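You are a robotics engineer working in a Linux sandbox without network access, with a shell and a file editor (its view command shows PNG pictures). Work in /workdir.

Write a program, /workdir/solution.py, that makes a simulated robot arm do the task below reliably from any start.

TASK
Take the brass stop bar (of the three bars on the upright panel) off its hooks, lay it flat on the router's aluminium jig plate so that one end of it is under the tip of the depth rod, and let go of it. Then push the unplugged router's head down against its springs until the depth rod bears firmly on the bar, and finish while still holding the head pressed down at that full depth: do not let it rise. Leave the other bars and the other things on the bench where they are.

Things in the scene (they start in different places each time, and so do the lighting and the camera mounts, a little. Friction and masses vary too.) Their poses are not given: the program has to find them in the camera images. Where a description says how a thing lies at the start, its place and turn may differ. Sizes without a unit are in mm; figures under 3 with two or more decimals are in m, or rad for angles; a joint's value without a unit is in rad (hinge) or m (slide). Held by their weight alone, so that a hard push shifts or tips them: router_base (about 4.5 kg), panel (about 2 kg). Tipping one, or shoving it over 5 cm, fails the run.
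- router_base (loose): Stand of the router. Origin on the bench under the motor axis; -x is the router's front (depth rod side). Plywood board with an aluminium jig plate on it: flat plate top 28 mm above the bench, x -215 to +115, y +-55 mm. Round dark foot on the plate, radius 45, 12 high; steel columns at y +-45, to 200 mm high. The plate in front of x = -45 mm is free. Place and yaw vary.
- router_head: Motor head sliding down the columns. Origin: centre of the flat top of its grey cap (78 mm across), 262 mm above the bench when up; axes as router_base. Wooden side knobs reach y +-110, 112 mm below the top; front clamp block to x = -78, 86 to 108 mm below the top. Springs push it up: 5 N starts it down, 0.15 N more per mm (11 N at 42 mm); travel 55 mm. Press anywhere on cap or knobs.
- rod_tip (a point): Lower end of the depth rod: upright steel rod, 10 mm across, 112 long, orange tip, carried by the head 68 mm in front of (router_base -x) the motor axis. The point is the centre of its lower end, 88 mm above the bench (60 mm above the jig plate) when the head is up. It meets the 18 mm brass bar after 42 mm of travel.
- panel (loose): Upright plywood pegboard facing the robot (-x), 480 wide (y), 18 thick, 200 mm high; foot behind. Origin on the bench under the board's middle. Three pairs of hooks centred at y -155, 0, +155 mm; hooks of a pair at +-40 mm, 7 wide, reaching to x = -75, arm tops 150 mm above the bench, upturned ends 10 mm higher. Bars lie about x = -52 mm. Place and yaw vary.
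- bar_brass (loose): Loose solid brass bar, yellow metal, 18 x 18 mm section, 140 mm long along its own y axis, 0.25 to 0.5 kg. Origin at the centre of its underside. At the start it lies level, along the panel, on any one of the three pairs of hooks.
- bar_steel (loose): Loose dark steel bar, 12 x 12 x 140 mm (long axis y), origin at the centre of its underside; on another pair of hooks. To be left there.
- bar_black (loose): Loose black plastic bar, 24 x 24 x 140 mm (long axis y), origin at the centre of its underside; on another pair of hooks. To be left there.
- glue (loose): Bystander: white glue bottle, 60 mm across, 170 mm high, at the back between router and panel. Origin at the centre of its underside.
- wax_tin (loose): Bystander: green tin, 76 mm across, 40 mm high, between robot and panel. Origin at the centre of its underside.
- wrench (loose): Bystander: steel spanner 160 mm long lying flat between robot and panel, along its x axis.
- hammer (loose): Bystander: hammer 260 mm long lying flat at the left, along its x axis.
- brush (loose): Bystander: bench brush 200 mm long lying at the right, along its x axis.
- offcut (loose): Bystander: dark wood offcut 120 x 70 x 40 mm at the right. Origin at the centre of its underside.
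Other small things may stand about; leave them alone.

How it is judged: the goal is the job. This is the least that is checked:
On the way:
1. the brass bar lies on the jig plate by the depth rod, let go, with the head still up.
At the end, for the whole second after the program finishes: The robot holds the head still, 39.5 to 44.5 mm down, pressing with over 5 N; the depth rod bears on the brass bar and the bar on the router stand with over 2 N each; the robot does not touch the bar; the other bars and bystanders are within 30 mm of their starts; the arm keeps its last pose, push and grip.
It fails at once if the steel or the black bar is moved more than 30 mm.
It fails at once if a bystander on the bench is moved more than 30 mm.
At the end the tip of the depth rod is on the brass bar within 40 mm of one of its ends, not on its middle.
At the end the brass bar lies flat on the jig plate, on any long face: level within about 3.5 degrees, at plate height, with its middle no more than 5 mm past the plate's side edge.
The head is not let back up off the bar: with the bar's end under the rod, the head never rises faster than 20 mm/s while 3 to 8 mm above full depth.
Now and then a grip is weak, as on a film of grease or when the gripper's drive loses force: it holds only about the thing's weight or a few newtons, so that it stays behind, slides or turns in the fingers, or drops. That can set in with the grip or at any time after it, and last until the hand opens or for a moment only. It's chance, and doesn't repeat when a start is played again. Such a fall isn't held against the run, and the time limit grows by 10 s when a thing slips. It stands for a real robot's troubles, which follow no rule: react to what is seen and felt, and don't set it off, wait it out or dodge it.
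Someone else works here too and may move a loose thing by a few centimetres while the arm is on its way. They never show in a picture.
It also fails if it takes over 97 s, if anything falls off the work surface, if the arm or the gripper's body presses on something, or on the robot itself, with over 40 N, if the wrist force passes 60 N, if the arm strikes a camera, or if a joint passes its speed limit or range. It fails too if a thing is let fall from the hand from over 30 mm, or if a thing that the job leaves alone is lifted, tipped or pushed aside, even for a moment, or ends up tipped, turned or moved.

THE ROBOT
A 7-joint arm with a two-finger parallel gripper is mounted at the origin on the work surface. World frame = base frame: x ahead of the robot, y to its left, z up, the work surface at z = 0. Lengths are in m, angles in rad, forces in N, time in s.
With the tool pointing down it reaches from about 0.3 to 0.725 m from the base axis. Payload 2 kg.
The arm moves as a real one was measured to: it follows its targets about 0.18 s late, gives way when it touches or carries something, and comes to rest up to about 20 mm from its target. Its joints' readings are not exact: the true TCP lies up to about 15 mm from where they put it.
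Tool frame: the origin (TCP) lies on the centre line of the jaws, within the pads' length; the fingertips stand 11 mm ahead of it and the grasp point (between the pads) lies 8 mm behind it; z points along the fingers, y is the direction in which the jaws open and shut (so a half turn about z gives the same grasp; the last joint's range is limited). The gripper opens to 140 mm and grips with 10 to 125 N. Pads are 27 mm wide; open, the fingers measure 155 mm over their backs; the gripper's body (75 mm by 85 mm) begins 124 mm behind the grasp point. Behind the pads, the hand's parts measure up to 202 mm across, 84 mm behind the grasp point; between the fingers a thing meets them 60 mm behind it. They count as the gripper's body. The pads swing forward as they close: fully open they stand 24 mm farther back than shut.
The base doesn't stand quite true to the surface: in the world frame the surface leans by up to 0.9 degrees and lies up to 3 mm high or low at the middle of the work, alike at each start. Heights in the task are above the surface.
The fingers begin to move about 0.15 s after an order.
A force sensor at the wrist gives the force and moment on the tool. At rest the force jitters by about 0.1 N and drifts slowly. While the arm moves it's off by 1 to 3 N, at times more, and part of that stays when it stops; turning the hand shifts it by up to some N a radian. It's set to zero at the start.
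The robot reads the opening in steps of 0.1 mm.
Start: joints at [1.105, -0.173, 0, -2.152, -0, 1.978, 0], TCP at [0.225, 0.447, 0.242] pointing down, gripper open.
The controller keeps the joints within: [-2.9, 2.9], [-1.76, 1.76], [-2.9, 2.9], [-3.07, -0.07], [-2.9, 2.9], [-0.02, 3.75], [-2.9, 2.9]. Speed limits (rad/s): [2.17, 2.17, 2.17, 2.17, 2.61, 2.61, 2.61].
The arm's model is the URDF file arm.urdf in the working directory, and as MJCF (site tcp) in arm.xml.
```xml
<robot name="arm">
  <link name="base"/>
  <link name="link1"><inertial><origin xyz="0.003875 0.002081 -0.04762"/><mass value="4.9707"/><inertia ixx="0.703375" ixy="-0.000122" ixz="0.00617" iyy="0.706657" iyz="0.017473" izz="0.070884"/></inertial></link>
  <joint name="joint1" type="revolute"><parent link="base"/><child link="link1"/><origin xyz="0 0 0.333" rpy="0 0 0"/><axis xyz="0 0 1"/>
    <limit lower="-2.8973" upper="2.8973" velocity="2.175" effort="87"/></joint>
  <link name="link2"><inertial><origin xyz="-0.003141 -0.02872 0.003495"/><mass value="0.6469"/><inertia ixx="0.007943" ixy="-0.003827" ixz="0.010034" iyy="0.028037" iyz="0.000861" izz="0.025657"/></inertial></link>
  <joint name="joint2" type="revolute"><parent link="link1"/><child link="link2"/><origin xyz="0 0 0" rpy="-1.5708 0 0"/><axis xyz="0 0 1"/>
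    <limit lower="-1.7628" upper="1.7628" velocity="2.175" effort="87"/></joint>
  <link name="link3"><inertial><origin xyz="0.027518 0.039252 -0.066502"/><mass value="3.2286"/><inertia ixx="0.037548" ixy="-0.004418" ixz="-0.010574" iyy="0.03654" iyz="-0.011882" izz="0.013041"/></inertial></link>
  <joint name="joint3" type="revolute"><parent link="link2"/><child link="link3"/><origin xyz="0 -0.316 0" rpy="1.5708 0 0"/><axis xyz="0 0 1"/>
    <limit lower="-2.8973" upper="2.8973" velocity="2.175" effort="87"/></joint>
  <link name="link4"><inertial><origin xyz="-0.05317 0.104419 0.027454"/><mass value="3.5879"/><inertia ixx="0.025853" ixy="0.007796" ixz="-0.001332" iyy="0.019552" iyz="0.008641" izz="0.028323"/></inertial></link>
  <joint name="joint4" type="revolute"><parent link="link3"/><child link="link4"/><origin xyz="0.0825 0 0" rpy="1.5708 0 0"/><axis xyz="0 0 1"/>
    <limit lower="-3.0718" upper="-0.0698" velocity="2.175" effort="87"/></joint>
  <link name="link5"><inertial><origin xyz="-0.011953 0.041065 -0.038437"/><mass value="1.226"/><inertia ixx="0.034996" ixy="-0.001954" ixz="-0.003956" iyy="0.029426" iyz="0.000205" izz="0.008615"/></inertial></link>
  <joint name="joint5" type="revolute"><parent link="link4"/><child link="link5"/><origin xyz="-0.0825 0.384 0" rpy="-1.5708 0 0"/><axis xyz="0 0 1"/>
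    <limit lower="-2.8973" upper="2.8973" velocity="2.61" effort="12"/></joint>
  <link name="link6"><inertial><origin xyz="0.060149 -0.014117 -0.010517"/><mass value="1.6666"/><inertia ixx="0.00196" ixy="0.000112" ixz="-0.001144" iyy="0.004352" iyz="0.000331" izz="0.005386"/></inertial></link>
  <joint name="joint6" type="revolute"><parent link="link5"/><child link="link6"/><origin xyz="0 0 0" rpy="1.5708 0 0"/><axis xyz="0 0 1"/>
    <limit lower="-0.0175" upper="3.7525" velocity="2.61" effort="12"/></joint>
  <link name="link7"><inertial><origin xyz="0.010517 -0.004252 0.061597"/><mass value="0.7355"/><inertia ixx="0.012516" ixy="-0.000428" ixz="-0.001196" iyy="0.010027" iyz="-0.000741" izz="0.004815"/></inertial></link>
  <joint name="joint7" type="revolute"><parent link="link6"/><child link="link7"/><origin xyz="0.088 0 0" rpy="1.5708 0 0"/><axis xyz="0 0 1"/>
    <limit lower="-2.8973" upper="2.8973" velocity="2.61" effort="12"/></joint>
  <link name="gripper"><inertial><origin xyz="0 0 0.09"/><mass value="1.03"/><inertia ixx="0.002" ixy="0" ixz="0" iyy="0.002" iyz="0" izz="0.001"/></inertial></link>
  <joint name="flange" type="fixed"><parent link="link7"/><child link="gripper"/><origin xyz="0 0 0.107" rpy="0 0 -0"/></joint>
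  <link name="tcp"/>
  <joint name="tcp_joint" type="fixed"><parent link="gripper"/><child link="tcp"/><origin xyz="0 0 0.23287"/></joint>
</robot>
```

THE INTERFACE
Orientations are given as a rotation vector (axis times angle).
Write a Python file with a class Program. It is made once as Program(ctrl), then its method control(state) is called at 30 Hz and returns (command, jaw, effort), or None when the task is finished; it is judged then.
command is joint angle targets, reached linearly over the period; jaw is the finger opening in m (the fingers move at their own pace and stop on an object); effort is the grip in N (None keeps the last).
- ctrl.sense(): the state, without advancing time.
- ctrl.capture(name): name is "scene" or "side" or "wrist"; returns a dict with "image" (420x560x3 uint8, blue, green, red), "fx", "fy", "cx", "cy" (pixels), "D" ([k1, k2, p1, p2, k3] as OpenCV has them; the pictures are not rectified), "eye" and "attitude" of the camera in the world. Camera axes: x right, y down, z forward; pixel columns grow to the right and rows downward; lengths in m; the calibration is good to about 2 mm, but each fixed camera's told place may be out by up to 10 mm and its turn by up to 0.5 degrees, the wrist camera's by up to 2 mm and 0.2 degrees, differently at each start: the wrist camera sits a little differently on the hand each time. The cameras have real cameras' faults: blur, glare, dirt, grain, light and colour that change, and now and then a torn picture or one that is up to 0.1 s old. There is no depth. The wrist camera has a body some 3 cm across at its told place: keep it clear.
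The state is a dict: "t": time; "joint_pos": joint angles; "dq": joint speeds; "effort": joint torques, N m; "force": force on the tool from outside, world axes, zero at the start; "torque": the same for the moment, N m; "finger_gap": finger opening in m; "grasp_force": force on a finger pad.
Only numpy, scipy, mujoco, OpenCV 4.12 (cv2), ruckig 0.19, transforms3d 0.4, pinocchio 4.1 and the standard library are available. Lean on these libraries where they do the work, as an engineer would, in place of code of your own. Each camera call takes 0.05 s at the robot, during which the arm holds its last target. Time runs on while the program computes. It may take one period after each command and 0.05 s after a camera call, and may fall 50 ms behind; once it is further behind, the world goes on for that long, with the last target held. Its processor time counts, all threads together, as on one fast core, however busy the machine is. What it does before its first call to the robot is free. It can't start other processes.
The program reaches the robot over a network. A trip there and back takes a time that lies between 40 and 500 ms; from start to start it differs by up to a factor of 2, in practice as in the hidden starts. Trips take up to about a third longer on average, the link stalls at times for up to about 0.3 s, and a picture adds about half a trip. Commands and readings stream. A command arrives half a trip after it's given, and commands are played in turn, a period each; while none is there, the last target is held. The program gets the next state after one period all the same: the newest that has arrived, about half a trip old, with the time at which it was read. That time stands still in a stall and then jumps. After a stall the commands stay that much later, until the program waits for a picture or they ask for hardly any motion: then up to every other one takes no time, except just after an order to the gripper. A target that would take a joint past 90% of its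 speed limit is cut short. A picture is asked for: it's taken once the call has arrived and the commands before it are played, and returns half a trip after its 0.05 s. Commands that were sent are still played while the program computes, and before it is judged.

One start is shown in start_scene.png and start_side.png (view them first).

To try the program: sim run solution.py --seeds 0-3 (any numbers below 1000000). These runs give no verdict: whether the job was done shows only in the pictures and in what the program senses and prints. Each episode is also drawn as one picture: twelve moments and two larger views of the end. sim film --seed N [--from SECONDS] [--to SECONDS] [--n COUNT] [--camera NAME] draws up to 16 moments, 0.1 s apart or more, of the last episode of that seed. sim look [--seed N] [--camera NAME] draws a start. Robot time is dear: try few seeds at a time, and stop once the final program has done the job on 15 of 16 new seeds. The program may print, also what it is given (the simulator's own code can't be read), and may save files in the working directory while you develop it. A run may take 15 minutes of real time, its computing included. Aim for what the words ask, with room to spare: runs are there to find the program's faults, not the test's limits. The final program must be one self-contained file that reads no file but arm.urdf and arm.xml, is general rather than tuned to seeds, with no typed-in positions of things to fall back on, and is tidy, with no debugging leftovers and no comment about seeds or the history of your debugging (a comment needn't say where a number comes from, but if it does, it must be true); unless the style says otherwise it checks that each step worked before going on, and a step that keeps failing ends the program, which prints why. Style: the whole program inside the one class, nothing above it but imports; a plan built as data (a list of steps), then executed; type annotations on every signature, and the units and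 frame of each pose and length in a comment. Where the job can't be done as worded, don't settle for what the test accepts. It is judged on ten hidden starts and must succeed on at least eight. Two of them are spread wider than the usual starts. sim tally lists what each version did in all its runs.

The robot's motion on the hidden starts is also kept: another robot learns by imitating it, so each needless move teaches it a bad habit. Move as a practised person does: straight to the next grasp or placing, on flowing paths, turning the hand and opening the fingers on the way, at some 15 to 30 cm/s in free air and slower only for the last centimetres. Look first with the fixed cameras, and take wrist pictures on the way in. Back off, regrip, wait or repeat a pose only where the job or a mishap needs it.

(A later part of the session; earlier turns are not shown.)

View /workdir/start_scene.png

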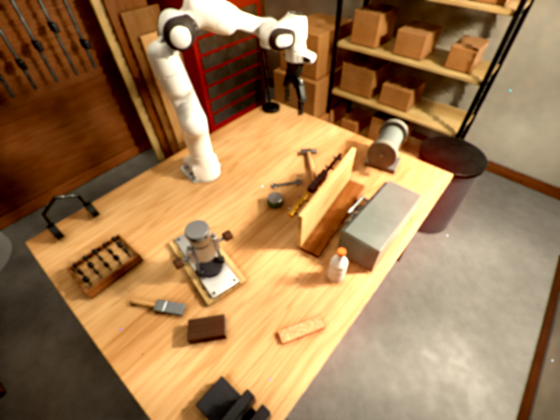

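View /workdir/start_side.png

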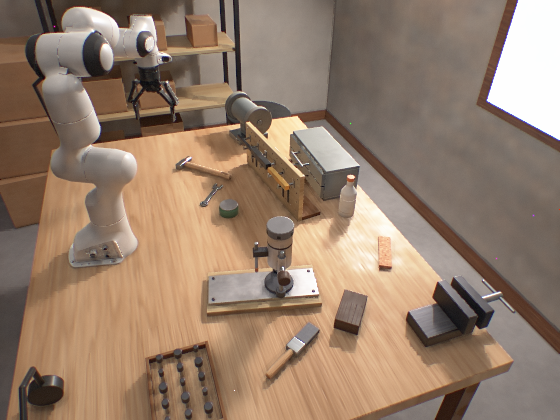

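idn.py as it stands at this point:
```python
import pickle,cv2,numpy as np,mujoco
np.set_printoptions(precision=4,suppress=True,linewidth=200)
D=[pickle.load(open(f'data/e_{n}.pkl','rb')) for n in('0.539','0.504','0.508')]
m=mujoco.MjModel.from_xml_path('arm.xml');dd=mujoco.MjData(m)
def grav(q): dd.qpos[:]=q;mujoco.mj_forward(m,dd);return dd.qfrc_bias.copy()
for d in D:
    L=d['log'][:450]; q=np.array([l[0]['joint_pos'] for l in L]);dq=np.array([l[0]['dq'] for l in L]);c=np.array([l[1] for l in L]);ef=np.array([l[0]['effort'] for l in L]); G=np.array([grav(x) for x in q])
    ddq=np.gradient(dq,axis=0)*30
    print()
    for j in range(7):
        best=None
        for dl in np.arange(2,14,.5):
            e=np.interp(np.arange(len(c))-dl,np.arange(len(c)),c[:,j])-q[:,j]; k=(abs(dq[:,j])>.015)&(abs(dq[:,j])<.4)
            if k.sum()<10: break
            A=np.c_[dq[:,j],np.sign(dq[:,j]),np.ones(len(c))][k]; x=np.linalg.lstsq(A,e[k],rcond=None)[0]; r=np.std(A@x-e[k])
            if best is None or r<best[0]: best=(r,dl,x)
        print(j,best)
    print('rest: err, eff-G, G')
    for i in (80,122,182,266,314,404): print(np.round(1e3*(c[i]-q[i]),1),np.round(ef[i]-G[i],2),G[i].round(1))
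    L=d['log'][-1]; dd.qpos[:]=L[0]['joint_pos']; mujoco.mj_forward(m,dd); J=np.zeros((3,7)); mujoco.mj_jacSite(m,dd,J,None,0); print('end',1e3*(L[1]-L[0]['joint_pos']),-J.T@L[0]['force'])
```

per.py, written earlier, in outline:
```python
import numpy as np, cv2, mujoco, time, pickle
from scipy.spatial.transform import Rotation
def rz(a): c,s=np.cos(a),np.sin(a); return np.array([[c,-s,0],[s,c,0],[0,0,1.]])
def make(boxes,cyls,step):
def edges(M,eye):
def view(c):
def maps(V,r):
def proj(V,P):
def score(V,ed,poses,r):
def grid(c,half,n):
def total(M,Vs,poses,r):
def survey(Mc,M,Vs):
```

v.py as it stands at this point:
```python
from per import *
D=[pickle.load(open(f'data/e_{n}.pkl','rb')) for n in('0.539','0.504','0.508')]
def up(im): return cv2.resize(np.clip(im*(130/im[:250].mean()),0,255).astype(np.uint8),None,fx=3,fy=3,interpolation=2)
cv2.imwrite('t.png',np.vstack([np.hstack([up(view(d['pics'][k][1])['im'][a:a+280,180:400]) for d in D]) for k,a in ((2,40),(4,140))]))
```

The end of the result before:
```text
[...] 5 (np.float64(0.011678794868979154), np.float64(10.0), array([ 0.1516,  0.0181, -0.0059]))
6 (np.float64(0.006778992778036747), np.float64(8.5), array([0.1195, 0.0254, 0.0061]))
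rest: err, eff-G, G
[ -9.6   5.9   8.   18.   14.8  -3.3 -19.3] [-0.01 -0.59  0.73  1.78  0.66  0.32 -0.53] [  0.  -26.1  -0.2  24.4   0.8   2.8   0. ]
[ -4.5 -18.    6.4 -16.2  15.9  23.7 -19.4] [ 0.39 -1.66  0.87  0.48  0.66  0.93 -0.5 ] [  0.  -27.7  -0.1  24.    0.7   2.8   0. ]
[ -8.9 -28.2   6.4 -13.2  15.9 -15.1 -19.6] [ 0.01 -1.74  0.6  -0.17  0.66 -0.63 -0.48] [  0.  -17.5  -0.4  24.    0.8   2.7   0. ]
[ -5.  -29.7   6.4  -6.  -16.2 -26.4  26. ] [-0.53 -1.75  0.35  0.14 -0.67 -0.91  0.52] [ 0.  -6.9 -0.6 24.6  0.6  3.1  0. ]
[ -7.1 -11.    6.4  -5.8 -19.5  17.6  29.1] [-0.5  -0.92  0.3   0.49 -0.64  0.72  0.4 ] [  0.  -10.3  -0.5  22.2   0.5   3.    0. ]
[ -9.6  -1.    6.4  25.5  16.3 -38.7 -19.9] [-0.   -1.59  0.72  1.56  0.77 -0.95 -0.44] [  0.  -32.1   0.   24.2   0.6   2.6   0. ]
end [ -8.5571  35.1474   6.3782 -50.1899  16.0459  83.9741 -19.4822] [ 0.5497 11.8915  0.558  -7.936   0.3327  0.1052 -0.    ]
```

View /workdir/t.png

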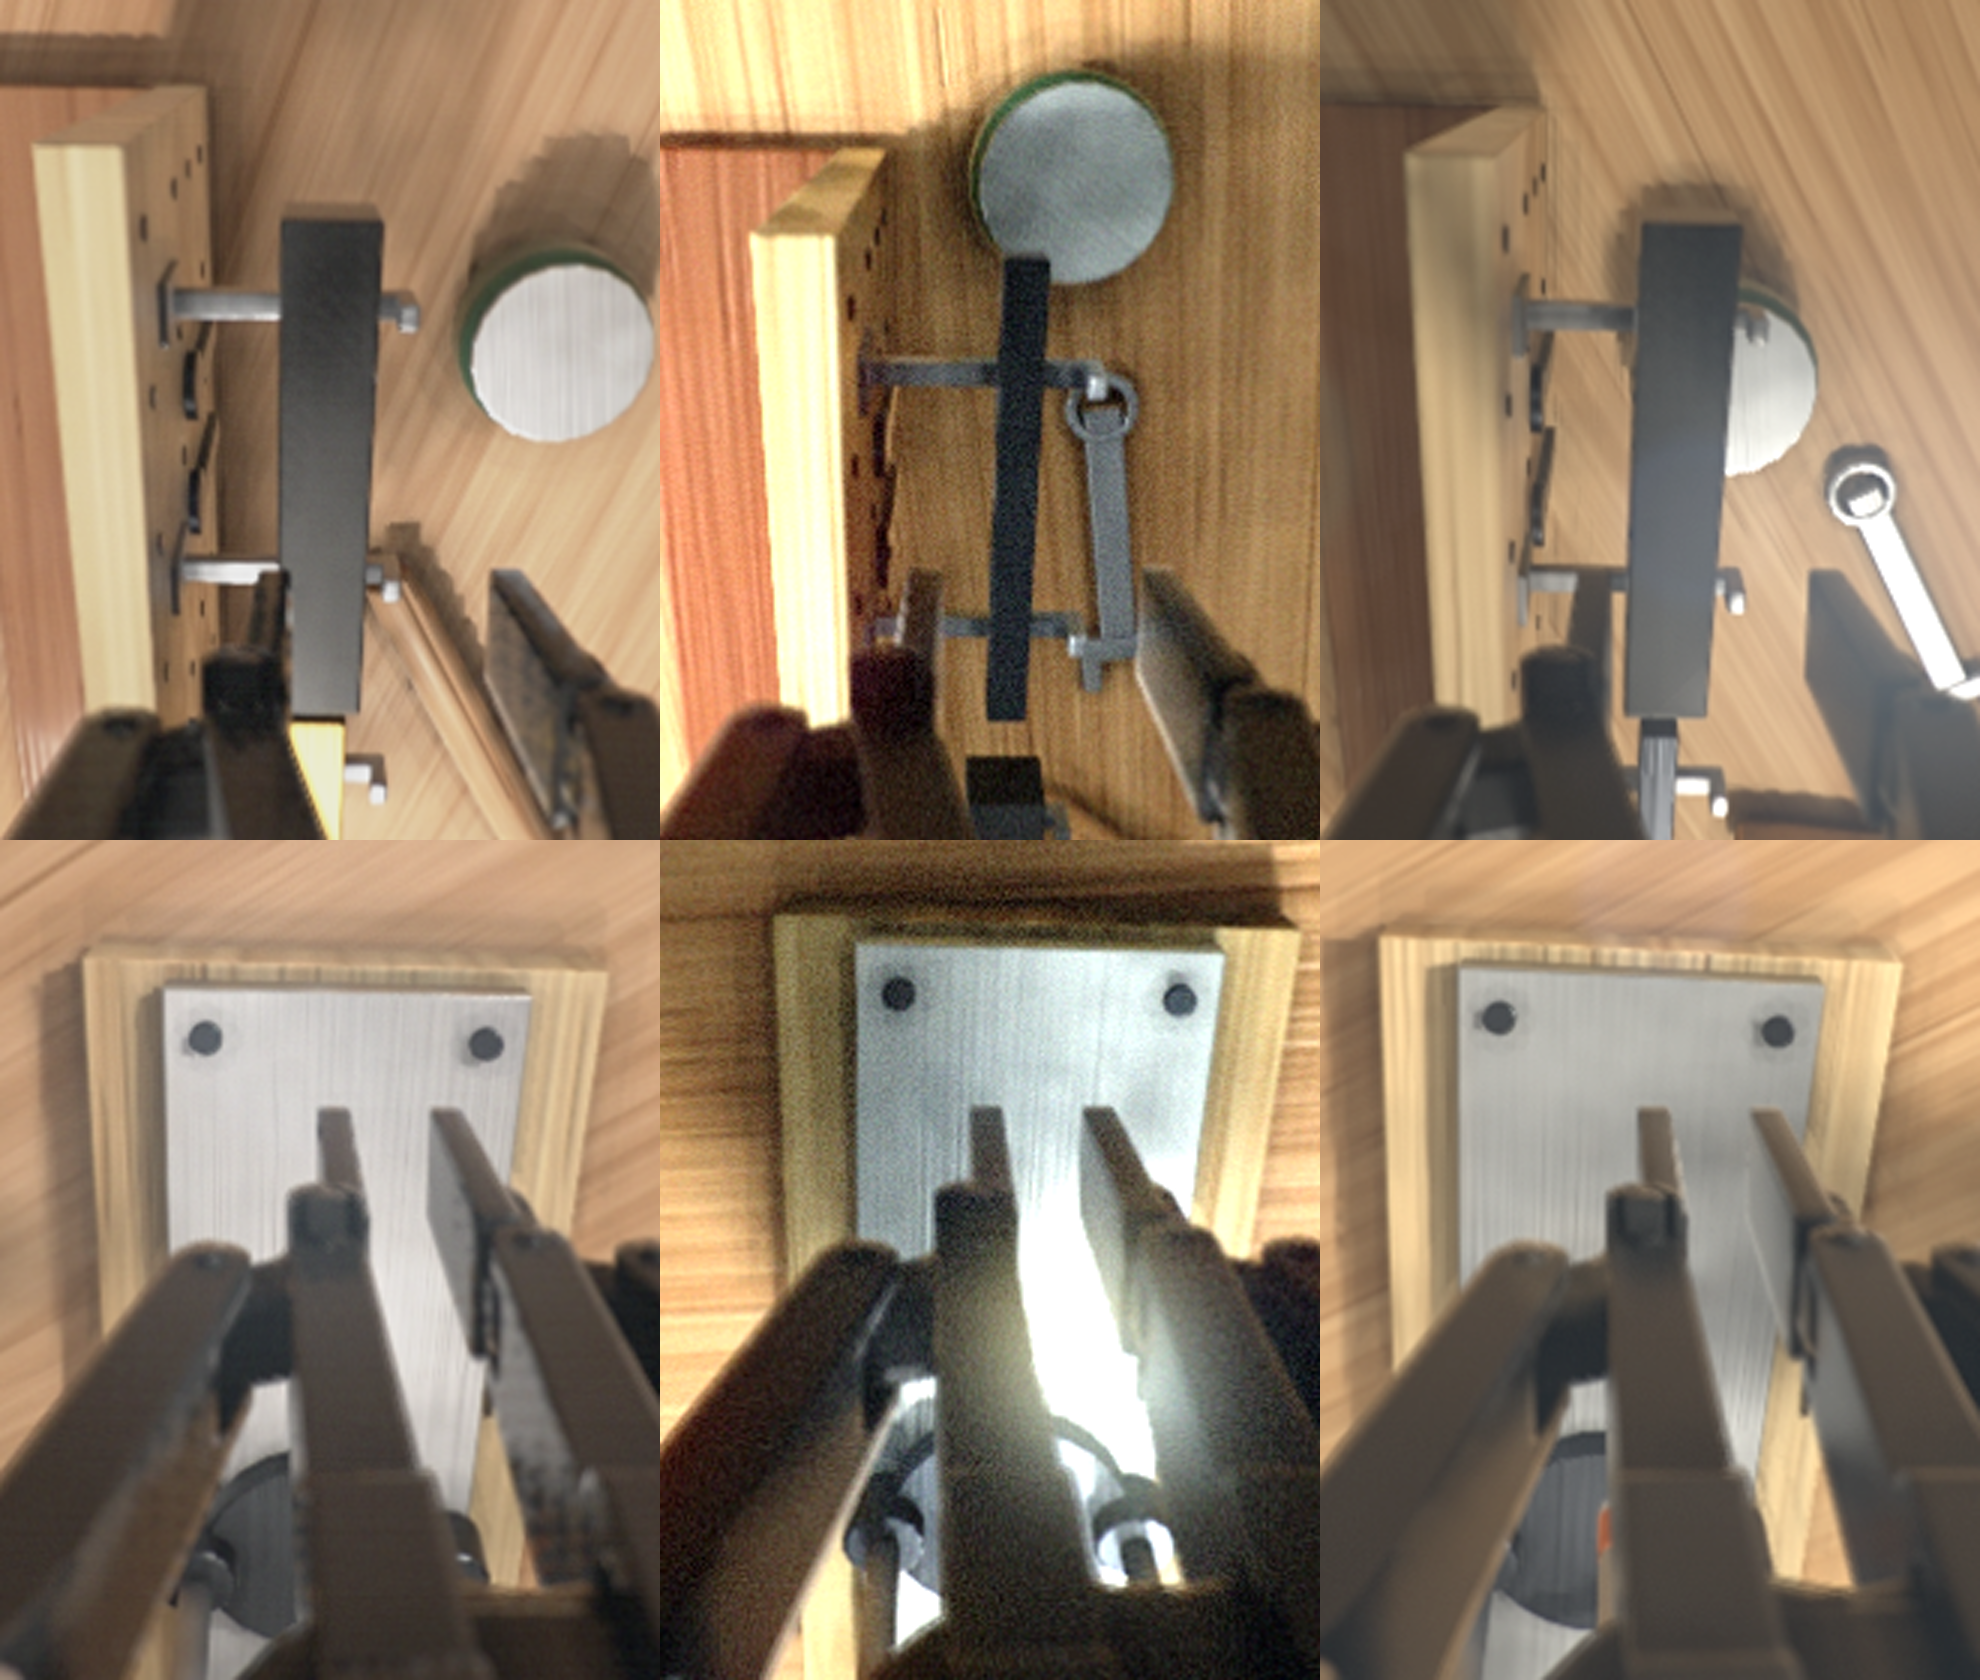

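```bash
cd /workdir; cat > idn.py <<'E'
import pickle,cv2,numpy as np,mujoco
from scipy.optimize import least_squares
np.set_printoptions(precision=2,suppress=True,linewidth=200)
D=[pickle.load(open(f'data/e_{n}.pkl','rb')) for n in('0.539','0.504','0.508')]
m=mujoco.MjModel.from_xml_path('arm.xml');dd=mujoco.MjData(m)
rows=[]
for d in D:
    L=d['log']; q=np.array([l[0]['joint_pos'] for l in L]);c=np.array([l[1] for l in L])
    for i in (80,123,183,267,315,len(L)-1):
        dd.qpos[:]=q[i]; mujoco.mj_forward(m,dd); J=np.zeros((6,7)); mujoco.mj_jacSite(m,dd,J[:3],J[3:],0)
        s=np.zeros(7)
        for j in range(7):
            k=i
            while k>i-45 and abs(q[k,j]-q[i,j])<.001:k-=1
            s[j]=np.sign(q[i,j]-q[k,j]) if k>i-45 else 0
        F=L[i][0]['force']-L[440][0]['force'] if i>400 else np.zeros(3)
        rows.append((J,c[i]-q[i],s*(i<400),F,L[i][0]['effort']-dd.qfrc_bias))
Kq=np.array([40,30,50,25,35,25,10.])
for kx in (400,750):
  print(kx)
  for J,e,s,F,ef in rows:
    K=np.diag(Kq)+J.T@np.diag([kx]*3+[15]*3)@J
    print(K@e+J[:3].T@F,s,ef+J[:3].T@F)
E
python idn.py
```

```text
400
[ 0.45 -1.27  1.21  1.98  1.13 -0.72 -0.39] [-1.  1. -1.  1.  1. -1. -1.] [-0.04 -0.78  0.75  1.87  0.65 -0.55 -0.47]
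[ 0.56 -2.13  1.04  1.63  1.14  1.75 -0.38] [ 0.  1.  1. -1.  1.  1. -1.] [ 0.28 -1.71  0.89  0.52  0.6   1.1  -0.43]
[-0.18 -1.24  0.43  1.79 -0.12 -0.63 -0.27] [-1.  1.  0.  1.  0. -1. -1.] [ 0.37 -0.83  0.96  2.06 -0.17 -0.59 -0.45]
[-1.3  -1.05 -0.28  2.39 -1.04  1.84  0.52] [-1. -1.  0. -1. -1.  1.  1.] [-0.36 -0.41  0.64  1.23 -0.71  0.89  0.54]
[-0.27 -2.31  0.42  1.93 -0.41  1.55  0.35] [ 0.  1.  0. -1.  0.  1.  0.] [ 0.24 -1.59  1.01  0.52 -0.46  0.77  0.25]
[ 0.22 -3.63  0.07  0.09 -0.69  0.97  0.5 ] [ 0. -0.  0. -0.  0.  0.  0.] [ 1.57 -3.46  1.26 -0.15 -0.47  0.77  0.43]
[ 0.24 -1.18  0.8   2.43  0.98  0.31 -0.39] [-1.  1. -1.  1.  1.  1. -1.] [-0.22 -0.43  0.43  1.91  0.67 -0.14 -0.49]
[ 0.7  -2.03  1.02  1.59  1.05  1.63 -0.38] [ 0.  1.  0. -1.  1.  1. -1.] [ 0.38 -1.48  0.74  0.43  0.58  0.95 -0.49]
[ 0.32 -1.71  0.8  -0.56  0.91 -1.25 -0.32] [-1. -1.  0. -1.  1. -1. -1.] [ 0.   -1.98  0.54 -0.07  0.56 -0.6  -0.47]
[-1.06 -1.    0.04 -0.85 -1.23 -1.29  0.52] [-1. -1.  0. -1. -1. -1.  1.] [-0.49 -1.59  0.48 -0.24 -0.73 -0.8   0.41]
[ 0.94 -1.58  0.48  2.08  0.63  1.72  0.03] [ 1.  1.  0. -1.  0.  1.  0.] [ 0.9  -0.76  0.87  0.58  0.29  0.88 -0.08]
[ 0.09 -2.15 -0.08  0.43 -0.75  1.37  0.51] [0. 0. 0. 0. 0. 0. 0.] [ 1.13 -1.73  0.96 -0.01 -0.55  0.98  0.45]
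[ 0.38 -1.46  1.11  2.73  1.03  1.05 -0.38] [-1.  1. -1.  1.  1.  1. -1.] [-0.01 -0.59  0.73  1.78  0.66  0.32 -0.53]
[ 0.76 -2.21  1.21  1.53  1.04  1.53 -0.38] [ 0.  1.  1. -1.  1.  1. -1.] [ 0.41 -1.7   0.85  0.44  0.58  0.87 -0.48]
[ 0.36 -1.52  0.86 -0.54  0.9  -1.14 -0.32] [-1. -1.  0. -1.  1. -1. -1.] [ 0.01 -1.71  0.6  -0.13  0.65 -0.54 -0.38]
[-1.23 -1.21 -0.17 -0.52 -1.13 -1.47  0.52] [-1. -1.  0. -1. -1. -1.  1.] [-0.55 -1.71  0.41  0.14 -0.66 -0.85  0.48]
[-1.13 -1.69 -0.11  2.   -0.87  1.63  0.51] [-1.  1.  0. -1. -1.  1.  1.] [-0.56 -0.91  0.27  0.46 -0.62  0.83  0.45]
[ 0.24 -2.79  0.91  0.51  0.88  1.28 -0.37] [0. 0. 0. 0. 0. 0. 0.] [-0.3  -2.41  0.31  0.14  0.4   0.97 -0.38]
750
[ 1.03 -2.61  1.75  3.21  1.62 -0.58 -0.39] [-1.  1. -1.  1.  1. -1. -1.] [-0.04 -0.78  0.75  1.87  0.65 -0.55 -0.47]
[ 1.12 -3.07  1.56  2.99  1.61  2.31 -0.38] [ 0.  1.  1. -1.  1.  1. -1.] [ 0.28 -1.71  0.89  0.52  0.6   1.1  -0.43]
[-0.25 -2.5   0.35  2.91 -0.02 -0.46 -0.27] [-1.  1.  0.  1.  0. -1. -1.] [ 0.37 -0.83  0.96  2.06 -0.17 -0.59 -0.45]
[-1.93 -1.85 -0.8   4.11 -1.33  2.86  0.52] [-1. -1.  0. -1. -1.  1.  1.] [-0.36 -0.41  0.64  1.23 -0.71  0.89  0.54]
[-0.22 -3.57  0.46  3.55 -0.39  2.23  0.35] [ 0.  1.  0. -1.  0.  1.  0.] [ 0.24 -1.59  1.01  0.52 -0.46  0.77  0.25]
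[ 0.26  3.93  0.09 -5.14 -0.73  0.2   0.5 ] [ 0. -0.  0. -0.  0.  0.  0.] [ 1.57 -3.46  1.26 -0.15 -0.47  0.77  0.43]
[ 0.6  -2.39  1.12  4.02  1.32  0.94 -0.39] [-1.  1. -1.  1.  1.  1. -1.] [-0.22 -0.43  0.43  1.91  0.67 -0.14 -0.49]
[ 1.3  -2.98  1.57  2.93  1.45  2.17 -0.38] [ 0.  1.  0. -1.  1.  1. -1.] [ 0.38 -1.48  0.74  0.43  0.58  0.95 -0.49]
[ 0.83 -2.3   1.2  -0.77  1.15 -2.01 -0.32] [-1. -1.  0. -1.  1. -1. -1.] [ 0.   -1.98  0.54 -0.07  0.56 -0.6  -0.47]
[-1.55 -1.05 -0.2  -1.37 -1.66 -1.99  0.52] [-1. -1.  0. -1. -1. -1.  1.] [-0.49 -1.59  0.48 -0.24 -0.73 -0.8   0.41]
[ 1.45 -2.42  0.64  3.69  0.92  2.49  0.03] [ 1.  1.  0. -1.  0.  1.  0.] [ 0.9  -0.76  0.87  0.58  0.29  0.88 -0.08]
[-0.08  3.8  -0.24 -4.45 -0.88  0.82  0.51] [0. 0. 0. 0. 0. 0. 0.] [ 1.13 -1.73  0.96 -0.01 -0.55  0.98  0.45]
[ 0.89 -2.74  1.59  4.57  1.4   1.93 -0.38] [-1.  1. -1.  1.  1.  1. -1.] [-0.01 -0.59  0.73  1.78  0.66  0.32 -0.53]
[ 1.44 -3.3   1.87  2.86  1.41  2.03 -0.38] [ 0.  1.  1. -1.  1.  1. -1.] [ 0.41 -1.7   0.85  0.44  0.58  0.87 -0.48]
[ 0.88 -2.04  1.27 -0.76  1.12 -1.81 -0.32] [-1. -1.  0. -1.  1. -1. -1.] [ 0.01 -1.71  0.6  -0.13  0.65 -0.54 -0.38]
[-1.86 -1.52 -0.54 -0.81 -1.53 -2.17  0.52] [-1. -1.  0. -1. -1. -1.  1.] [-0.55 -1.71  0.41  0.14 -0.66 -0.85  0.48]
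[-1.65 -2.58 -0.39  3.56 -1.07  2.37  0.51] [-1.  1.  0. -1. -1.  1.  1.] [-0.56 -0.91  0.27  0.46 -0.62  0.83  0.45]
[ 0.93  4.24  1.61 -4.96  1.26  0.58 -0.37] [0. 0. 0. 0. 0. 0. 0.] [-0.3  -2.41  0.31  0.14  0.4   0.97 -0.38]
```

```bash
cd /workdir; cat >> idn.py <<'E'
print('----')
for ext in (0,.05,.1,.15,.2,.233,.34):
  A=[];b=[];KK=[]
  for J,e,s,F,ef in rows:
    z=np.array([0,0,-1.]); z=J[3:,6]
    Jv=J[:3]+np.cross(J[3:].T,-ext*z).T
    A.append(np.c_[np.diag(e),Jv.T@Jv@e,J[3:].T@J[3:]@e,np.eye(7)]);b.append(ef)
  A=np.vstack(A);b=np.concatenate(b);x=np.linalg.lstsq(A,b,rcond=None)[0];print(ext,x,np.std(A@x-b))
for J,e,s,F,ef in rows:
    Jv=J[:3]+np.cross(J[3:].T,-.233*J[3:,6]).T
    K=np.diag(Kq)+400*Jv.T@Jv+15*J[3:].T@J[3:]
    print(K@e+J[:3].T@F,s)
E
python idn.py | sed -n '/----/,$p'
```

```text
----
0 [ 63.29  57.24  16.93  33.8   26.39  20.26  27.74 359.05 -14.18   0.28   0.26   0.44  -0.13  -0.08   0.06  -0.14] 0.27593966663676256
0.05 [ 59.98  50.79  21.45  31.29  29.7   21.47  23.34 370.09  -6.69   0.25   0.22   0.4   -0.12  -0.07   0.05  -0.13] 0.23069559584782995
0.1 [ 55.65  44.49  26.7   29.31  32.16  22.63  19.24 379.25   0.31   0.23   0.2    0.35  -0.1   -0.05   0.03  -0.11] 0.1832074336708304
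0.15 [ 50.32  38.5   32.59  27.95  33.67  23.73  15.54 386.09   6.62   0.2    0.2    0.31  -0.09  -0.04  -0.    -0.1 ] 0.13443387318926237
0.2 [ 44.1   33.08  38.95  27.36  34.13  24.72  12.33 389.97  12.1    0.18   0.21   0.26  -0.09  -0.02  -0.04  -0.09] 0.0902737870187013
0.233 [ 39.63  29.97  43.26  27.48  33.82  25.28  10.51 390.53  15.19   0.16   0.23   0.23  -0.08  -0.    -0.07  -0.09] 0.0743909386694596
0.34 [ 24.49  23.94  56.21  31.4   29.58  26.48   6.48 378.2   22.06   0.11   0.35   0.16  -0.07   0.04  -0.18  -0.07] 0.1617383400641854
[-0.16 -1.03  0.65  2.01  0.64 -0.57 -0.39] [-1.  1. -1.  1.  1. -1. -1.]
[ 0.21 -2.06  0.73  0.66  0.65  1.11 -0.38] [ 0.  1.  1. -1.  1.  1. -1.]
[-0.11 -1.17  0.5   1.96 -0.18 -0.52 -0.27] [-1.  1.  0.  1.  0. -1. -1.]
[-0.47 -0.45  0.44  1.25 -0.7   0.91  0.52] [-1. -1.  0. -1. -1.  1.  1.]
[ 0.1  -1.79  0.79  0.71 -0.44  0.91  0.35] [ 0.  1.  0. -1.  0.  1.  0.]
[ 1.26 -3.47  0.98 -0.09 -0.54  0.78  0.5 ] [ 0. -0.  0. -0.  0.  0.  0.]
[-0.3  -0.73  0.31  1.97  0.62 -0.04 -0.39] [-1.  1. -1.  1.  1.  1. -1.]
[ 0.29 -1.8   0.68  0.54  0.63  1.03 -0.38] [ 0.  1.  0. -1.  1.  1. -1.]
[-0.31 -2.34  0.29 -0.02  0.63 -0.53 -0.32] [-1. -1.  0. -1.  1. -1. -1.]
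[-0.5  -1.72  0.29 -0.13 -0.74 -0.66  0.52] [-1. -1.  0. -1. -1. -1.  1.]
[ 0.85 -0.93  0.7   0.75  0.31  0.94  0.03] [ 1.  1.  0. -1.  0.  1.  0.]
[ 0.95 -1.79  0.77  0.06 -0.54  0.99  0.51] [0. 0. 0. 0. 0. 0. 0.]
[-0.15 -0.91  0.6   1.9   0.63  0.4  -0.38] [-1.  1. -1.  1.  1.  1. -1.]
[ 0.24 -1.97  0.73  0.54  0.64  1.   -0.38] [ 0.  1.  1. -1.  1.  1. -1.]
[-0.24 -2.08  0.37 -0.04  0.63 -0.49 -0.32] [-1. -1.  0. -1.  1. -1. -1.]
[-0.56 -1.85  0.21  0.19 -0.68 -0.77  0.52] [-1. -1.  0. -1. -1. -1.  1.]
[-0.59 -1.09  0.17  0.7  -0.65  0.89  0.51] [-1.  1.  0. -1. -1.  1.  1.]
[-0.56 -2.46  0.1   0.22  0.45  0.96 -0.37] [0. 0. 0. 0. 0. 0. 0.]
```

```bash
cd /workdir; cat > v.py <<'E'
from per import *
np.set_printoptions(precision=2,suppress=True,linewidth=200)
D=[pickle.load(open(f'data/e_{n}.pkl','rb')) for n in('0.539','0.504','0.508')]
def feat(im):
    f=cv2.GaussianBlur(im.astype(np.float32),(0,0),1); f=np.log(f+.05*f.mean()+1)
    gb=f[...,1]-f[...,0]; rg=f[...,2]-f[...,1]
    return gb-np.median(gb),rg-np.median(rg)
rows=[]
ims=[d['pics'][0][1]['image'][:,100:460] for d in D]+[pickle.load(open(f'data/g{i}.pkl','rb'))['wrist']['image'][:,:360] for i in (1,3,6,9,12)]
ims=[cv2.resize(i,None,fx=.7,fy=.7) for i in ims]
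g=lambda a:cv2.cvtColor(np.clip(128+a*200,0,255).astype(np.uint8),cv2.COLOR_GRAY2BGR)
def sheet(ims): return np.vstack([np.hstack([np.clip(i*(120/i.mean()),0,255).astype(np.uint8) for i in ims]),np.hstack([g(feat(i)[0]) for i in ims]),np.hstack([g(feat(i)[0]-feat(i)[1]) for i in ims])])
a=sheet(ims)
b=sheet([cv2.resize(pickle.load(open(f'data/g{i}.pkl','rb'))['side']['image'][100:247,200:326],None,fx=2,fy=2) for i in (0,2,3,4,6,7,8,11)])
cv2.imwrite('t.png',np.vstack([a,b]))
# back-project picked pixels
def bp(V,uv,z):
    r=V['R']@np.linalg.solve(V['K'],[*uv,1]); return V['eye']+r*(z-V['eye'][2])/r[2]
V=view(D[2]['pics'][4][1]); f=lambda x,y:((x-1320+.5)/3-.5+180,(y-840+.5)/3-.5+140)
z=min(np.arange(0,.06,.0005),key=lambda z:abs(np.linalg.norm(bp(V,f(1459,966),z)-bp(V,f(1822,981),z))-.11)); print(z)
a,b=bp(V,f(1459,966),z),bp(V,f(1822,981),z); y=(b-a)/.11; x=np.cross(y,[0,0,1]); o=(a+b)/2+.215*x
for p,dz in (((1499,1018),.002),((1777,1031),.002),((1483,1018),.002),((1380,936),-.008),((1901,962),-.008)): print(1e3*np.array([x,y])@(bp(V,f(*p),z+dz)-o))
E
python v.py
```

View /workdir/t.png

```text
0.029500000000000002
[-199.18  -42.74]
[-198.56   42.63]
[-198.97  -47.61]
[-220.54  -79.93]
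[-219.21   80.49]
```

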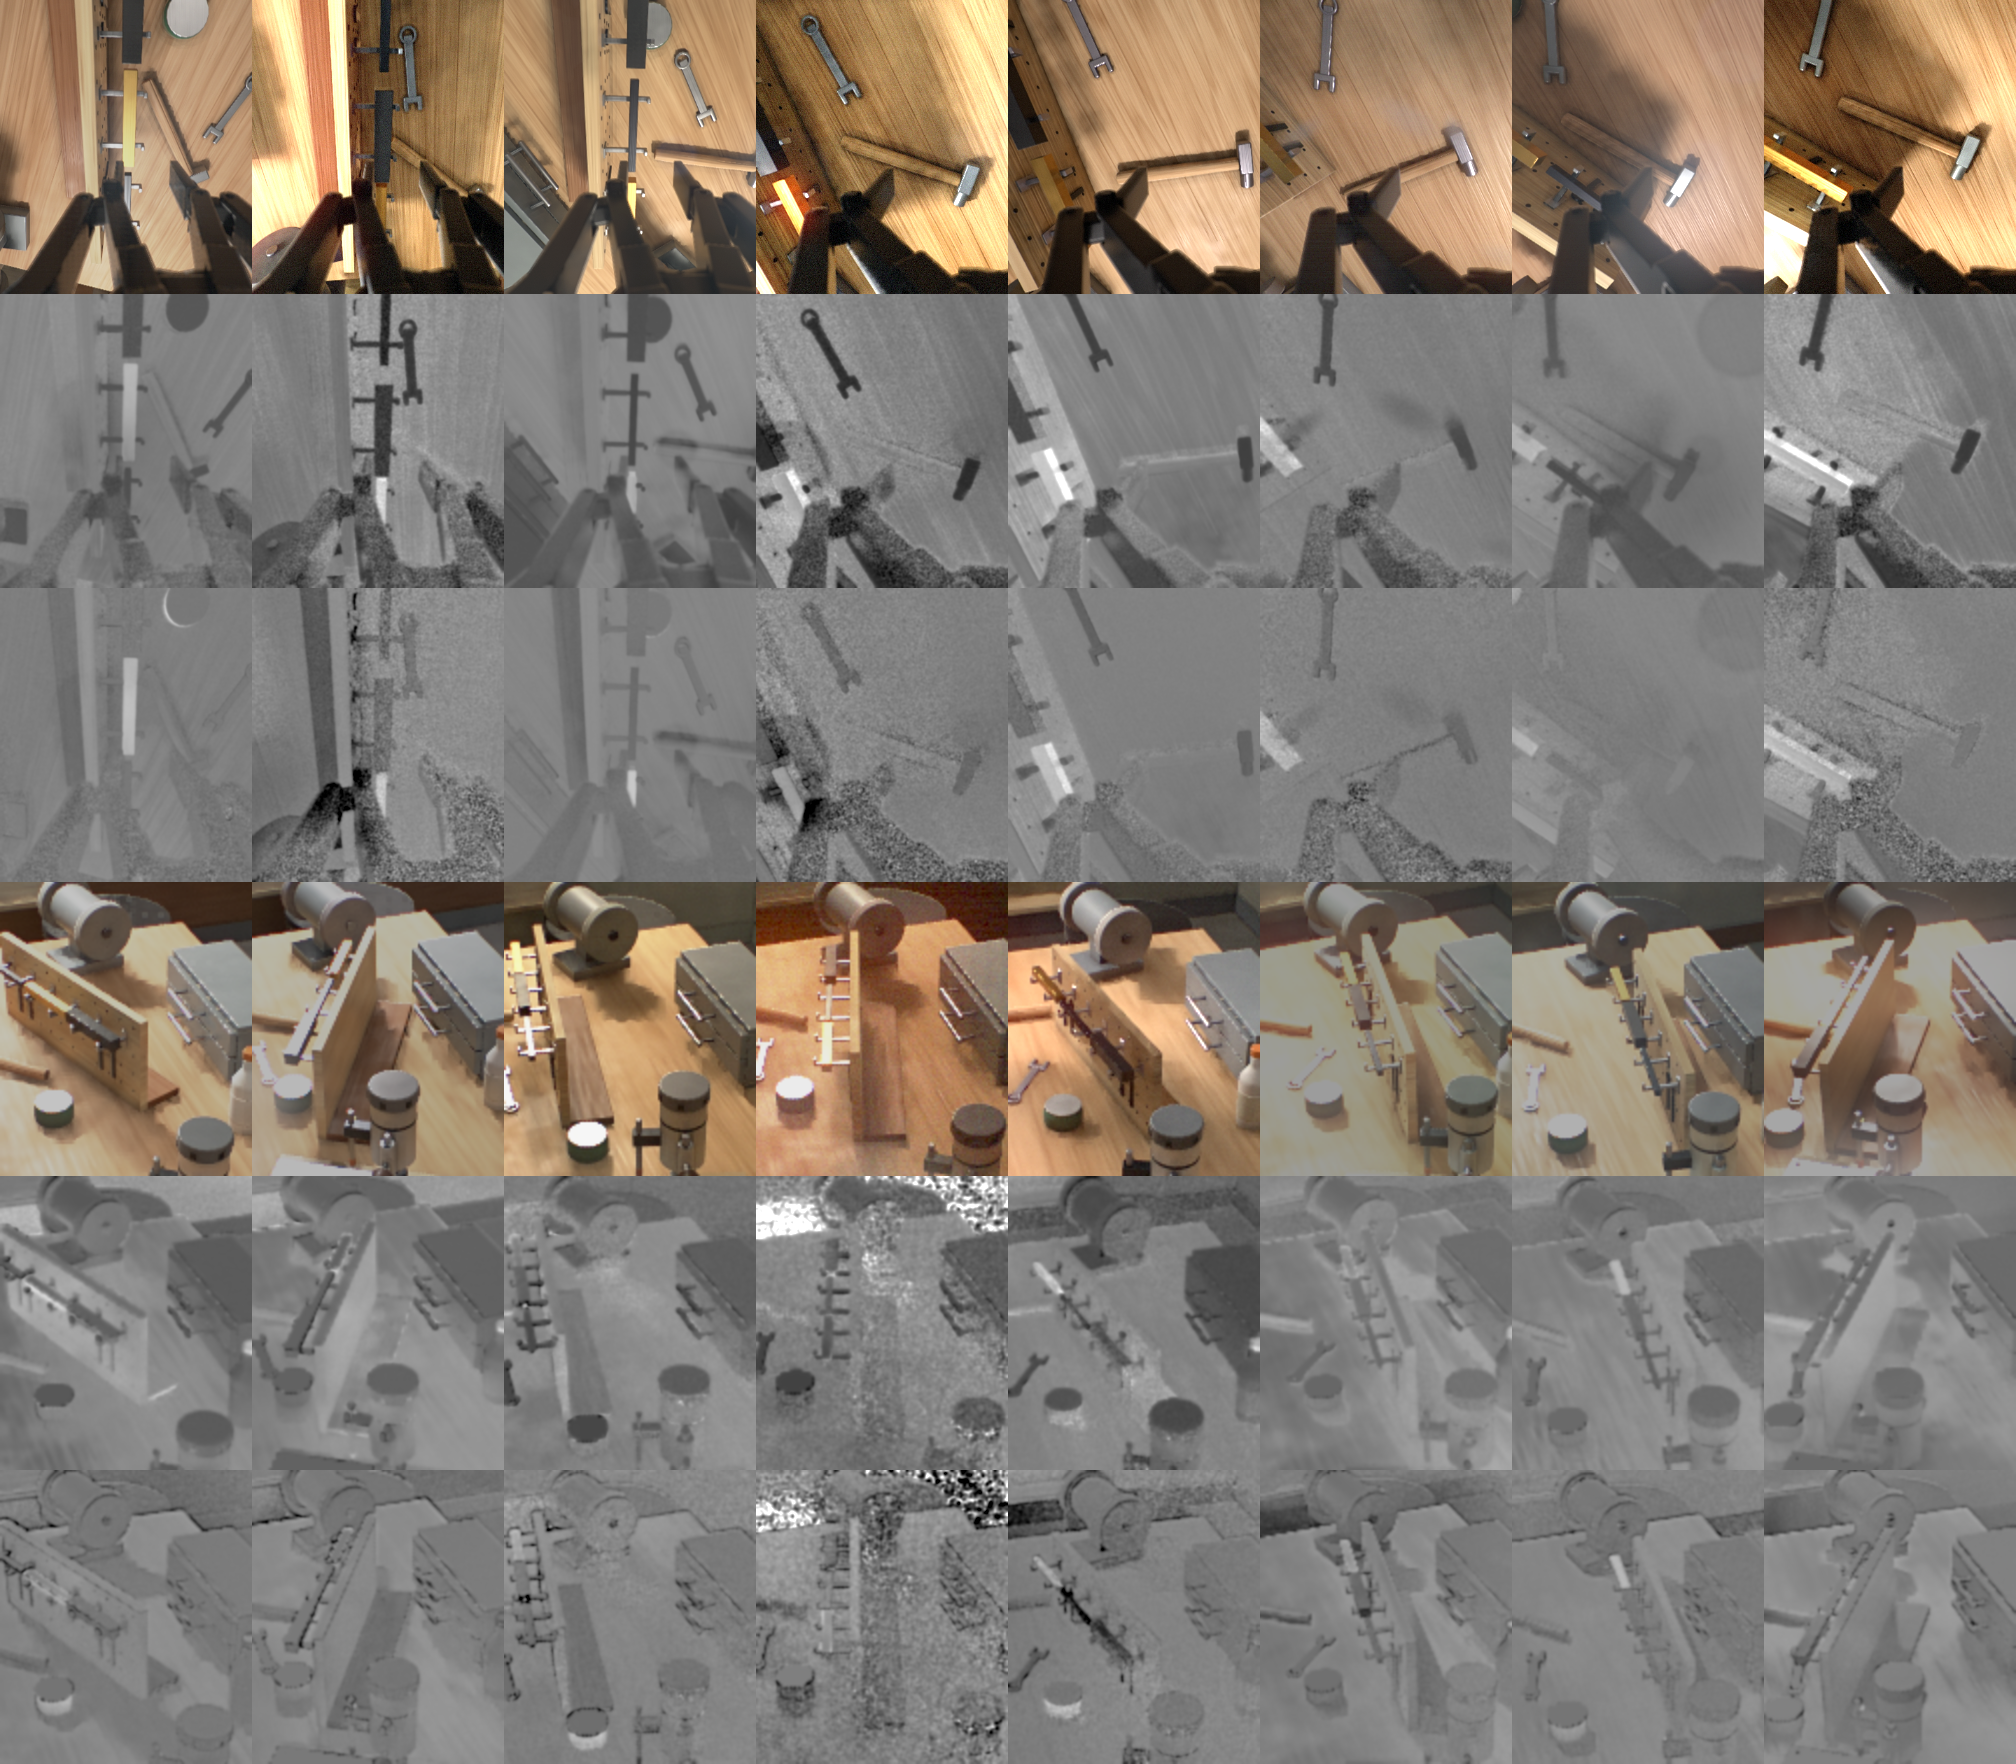

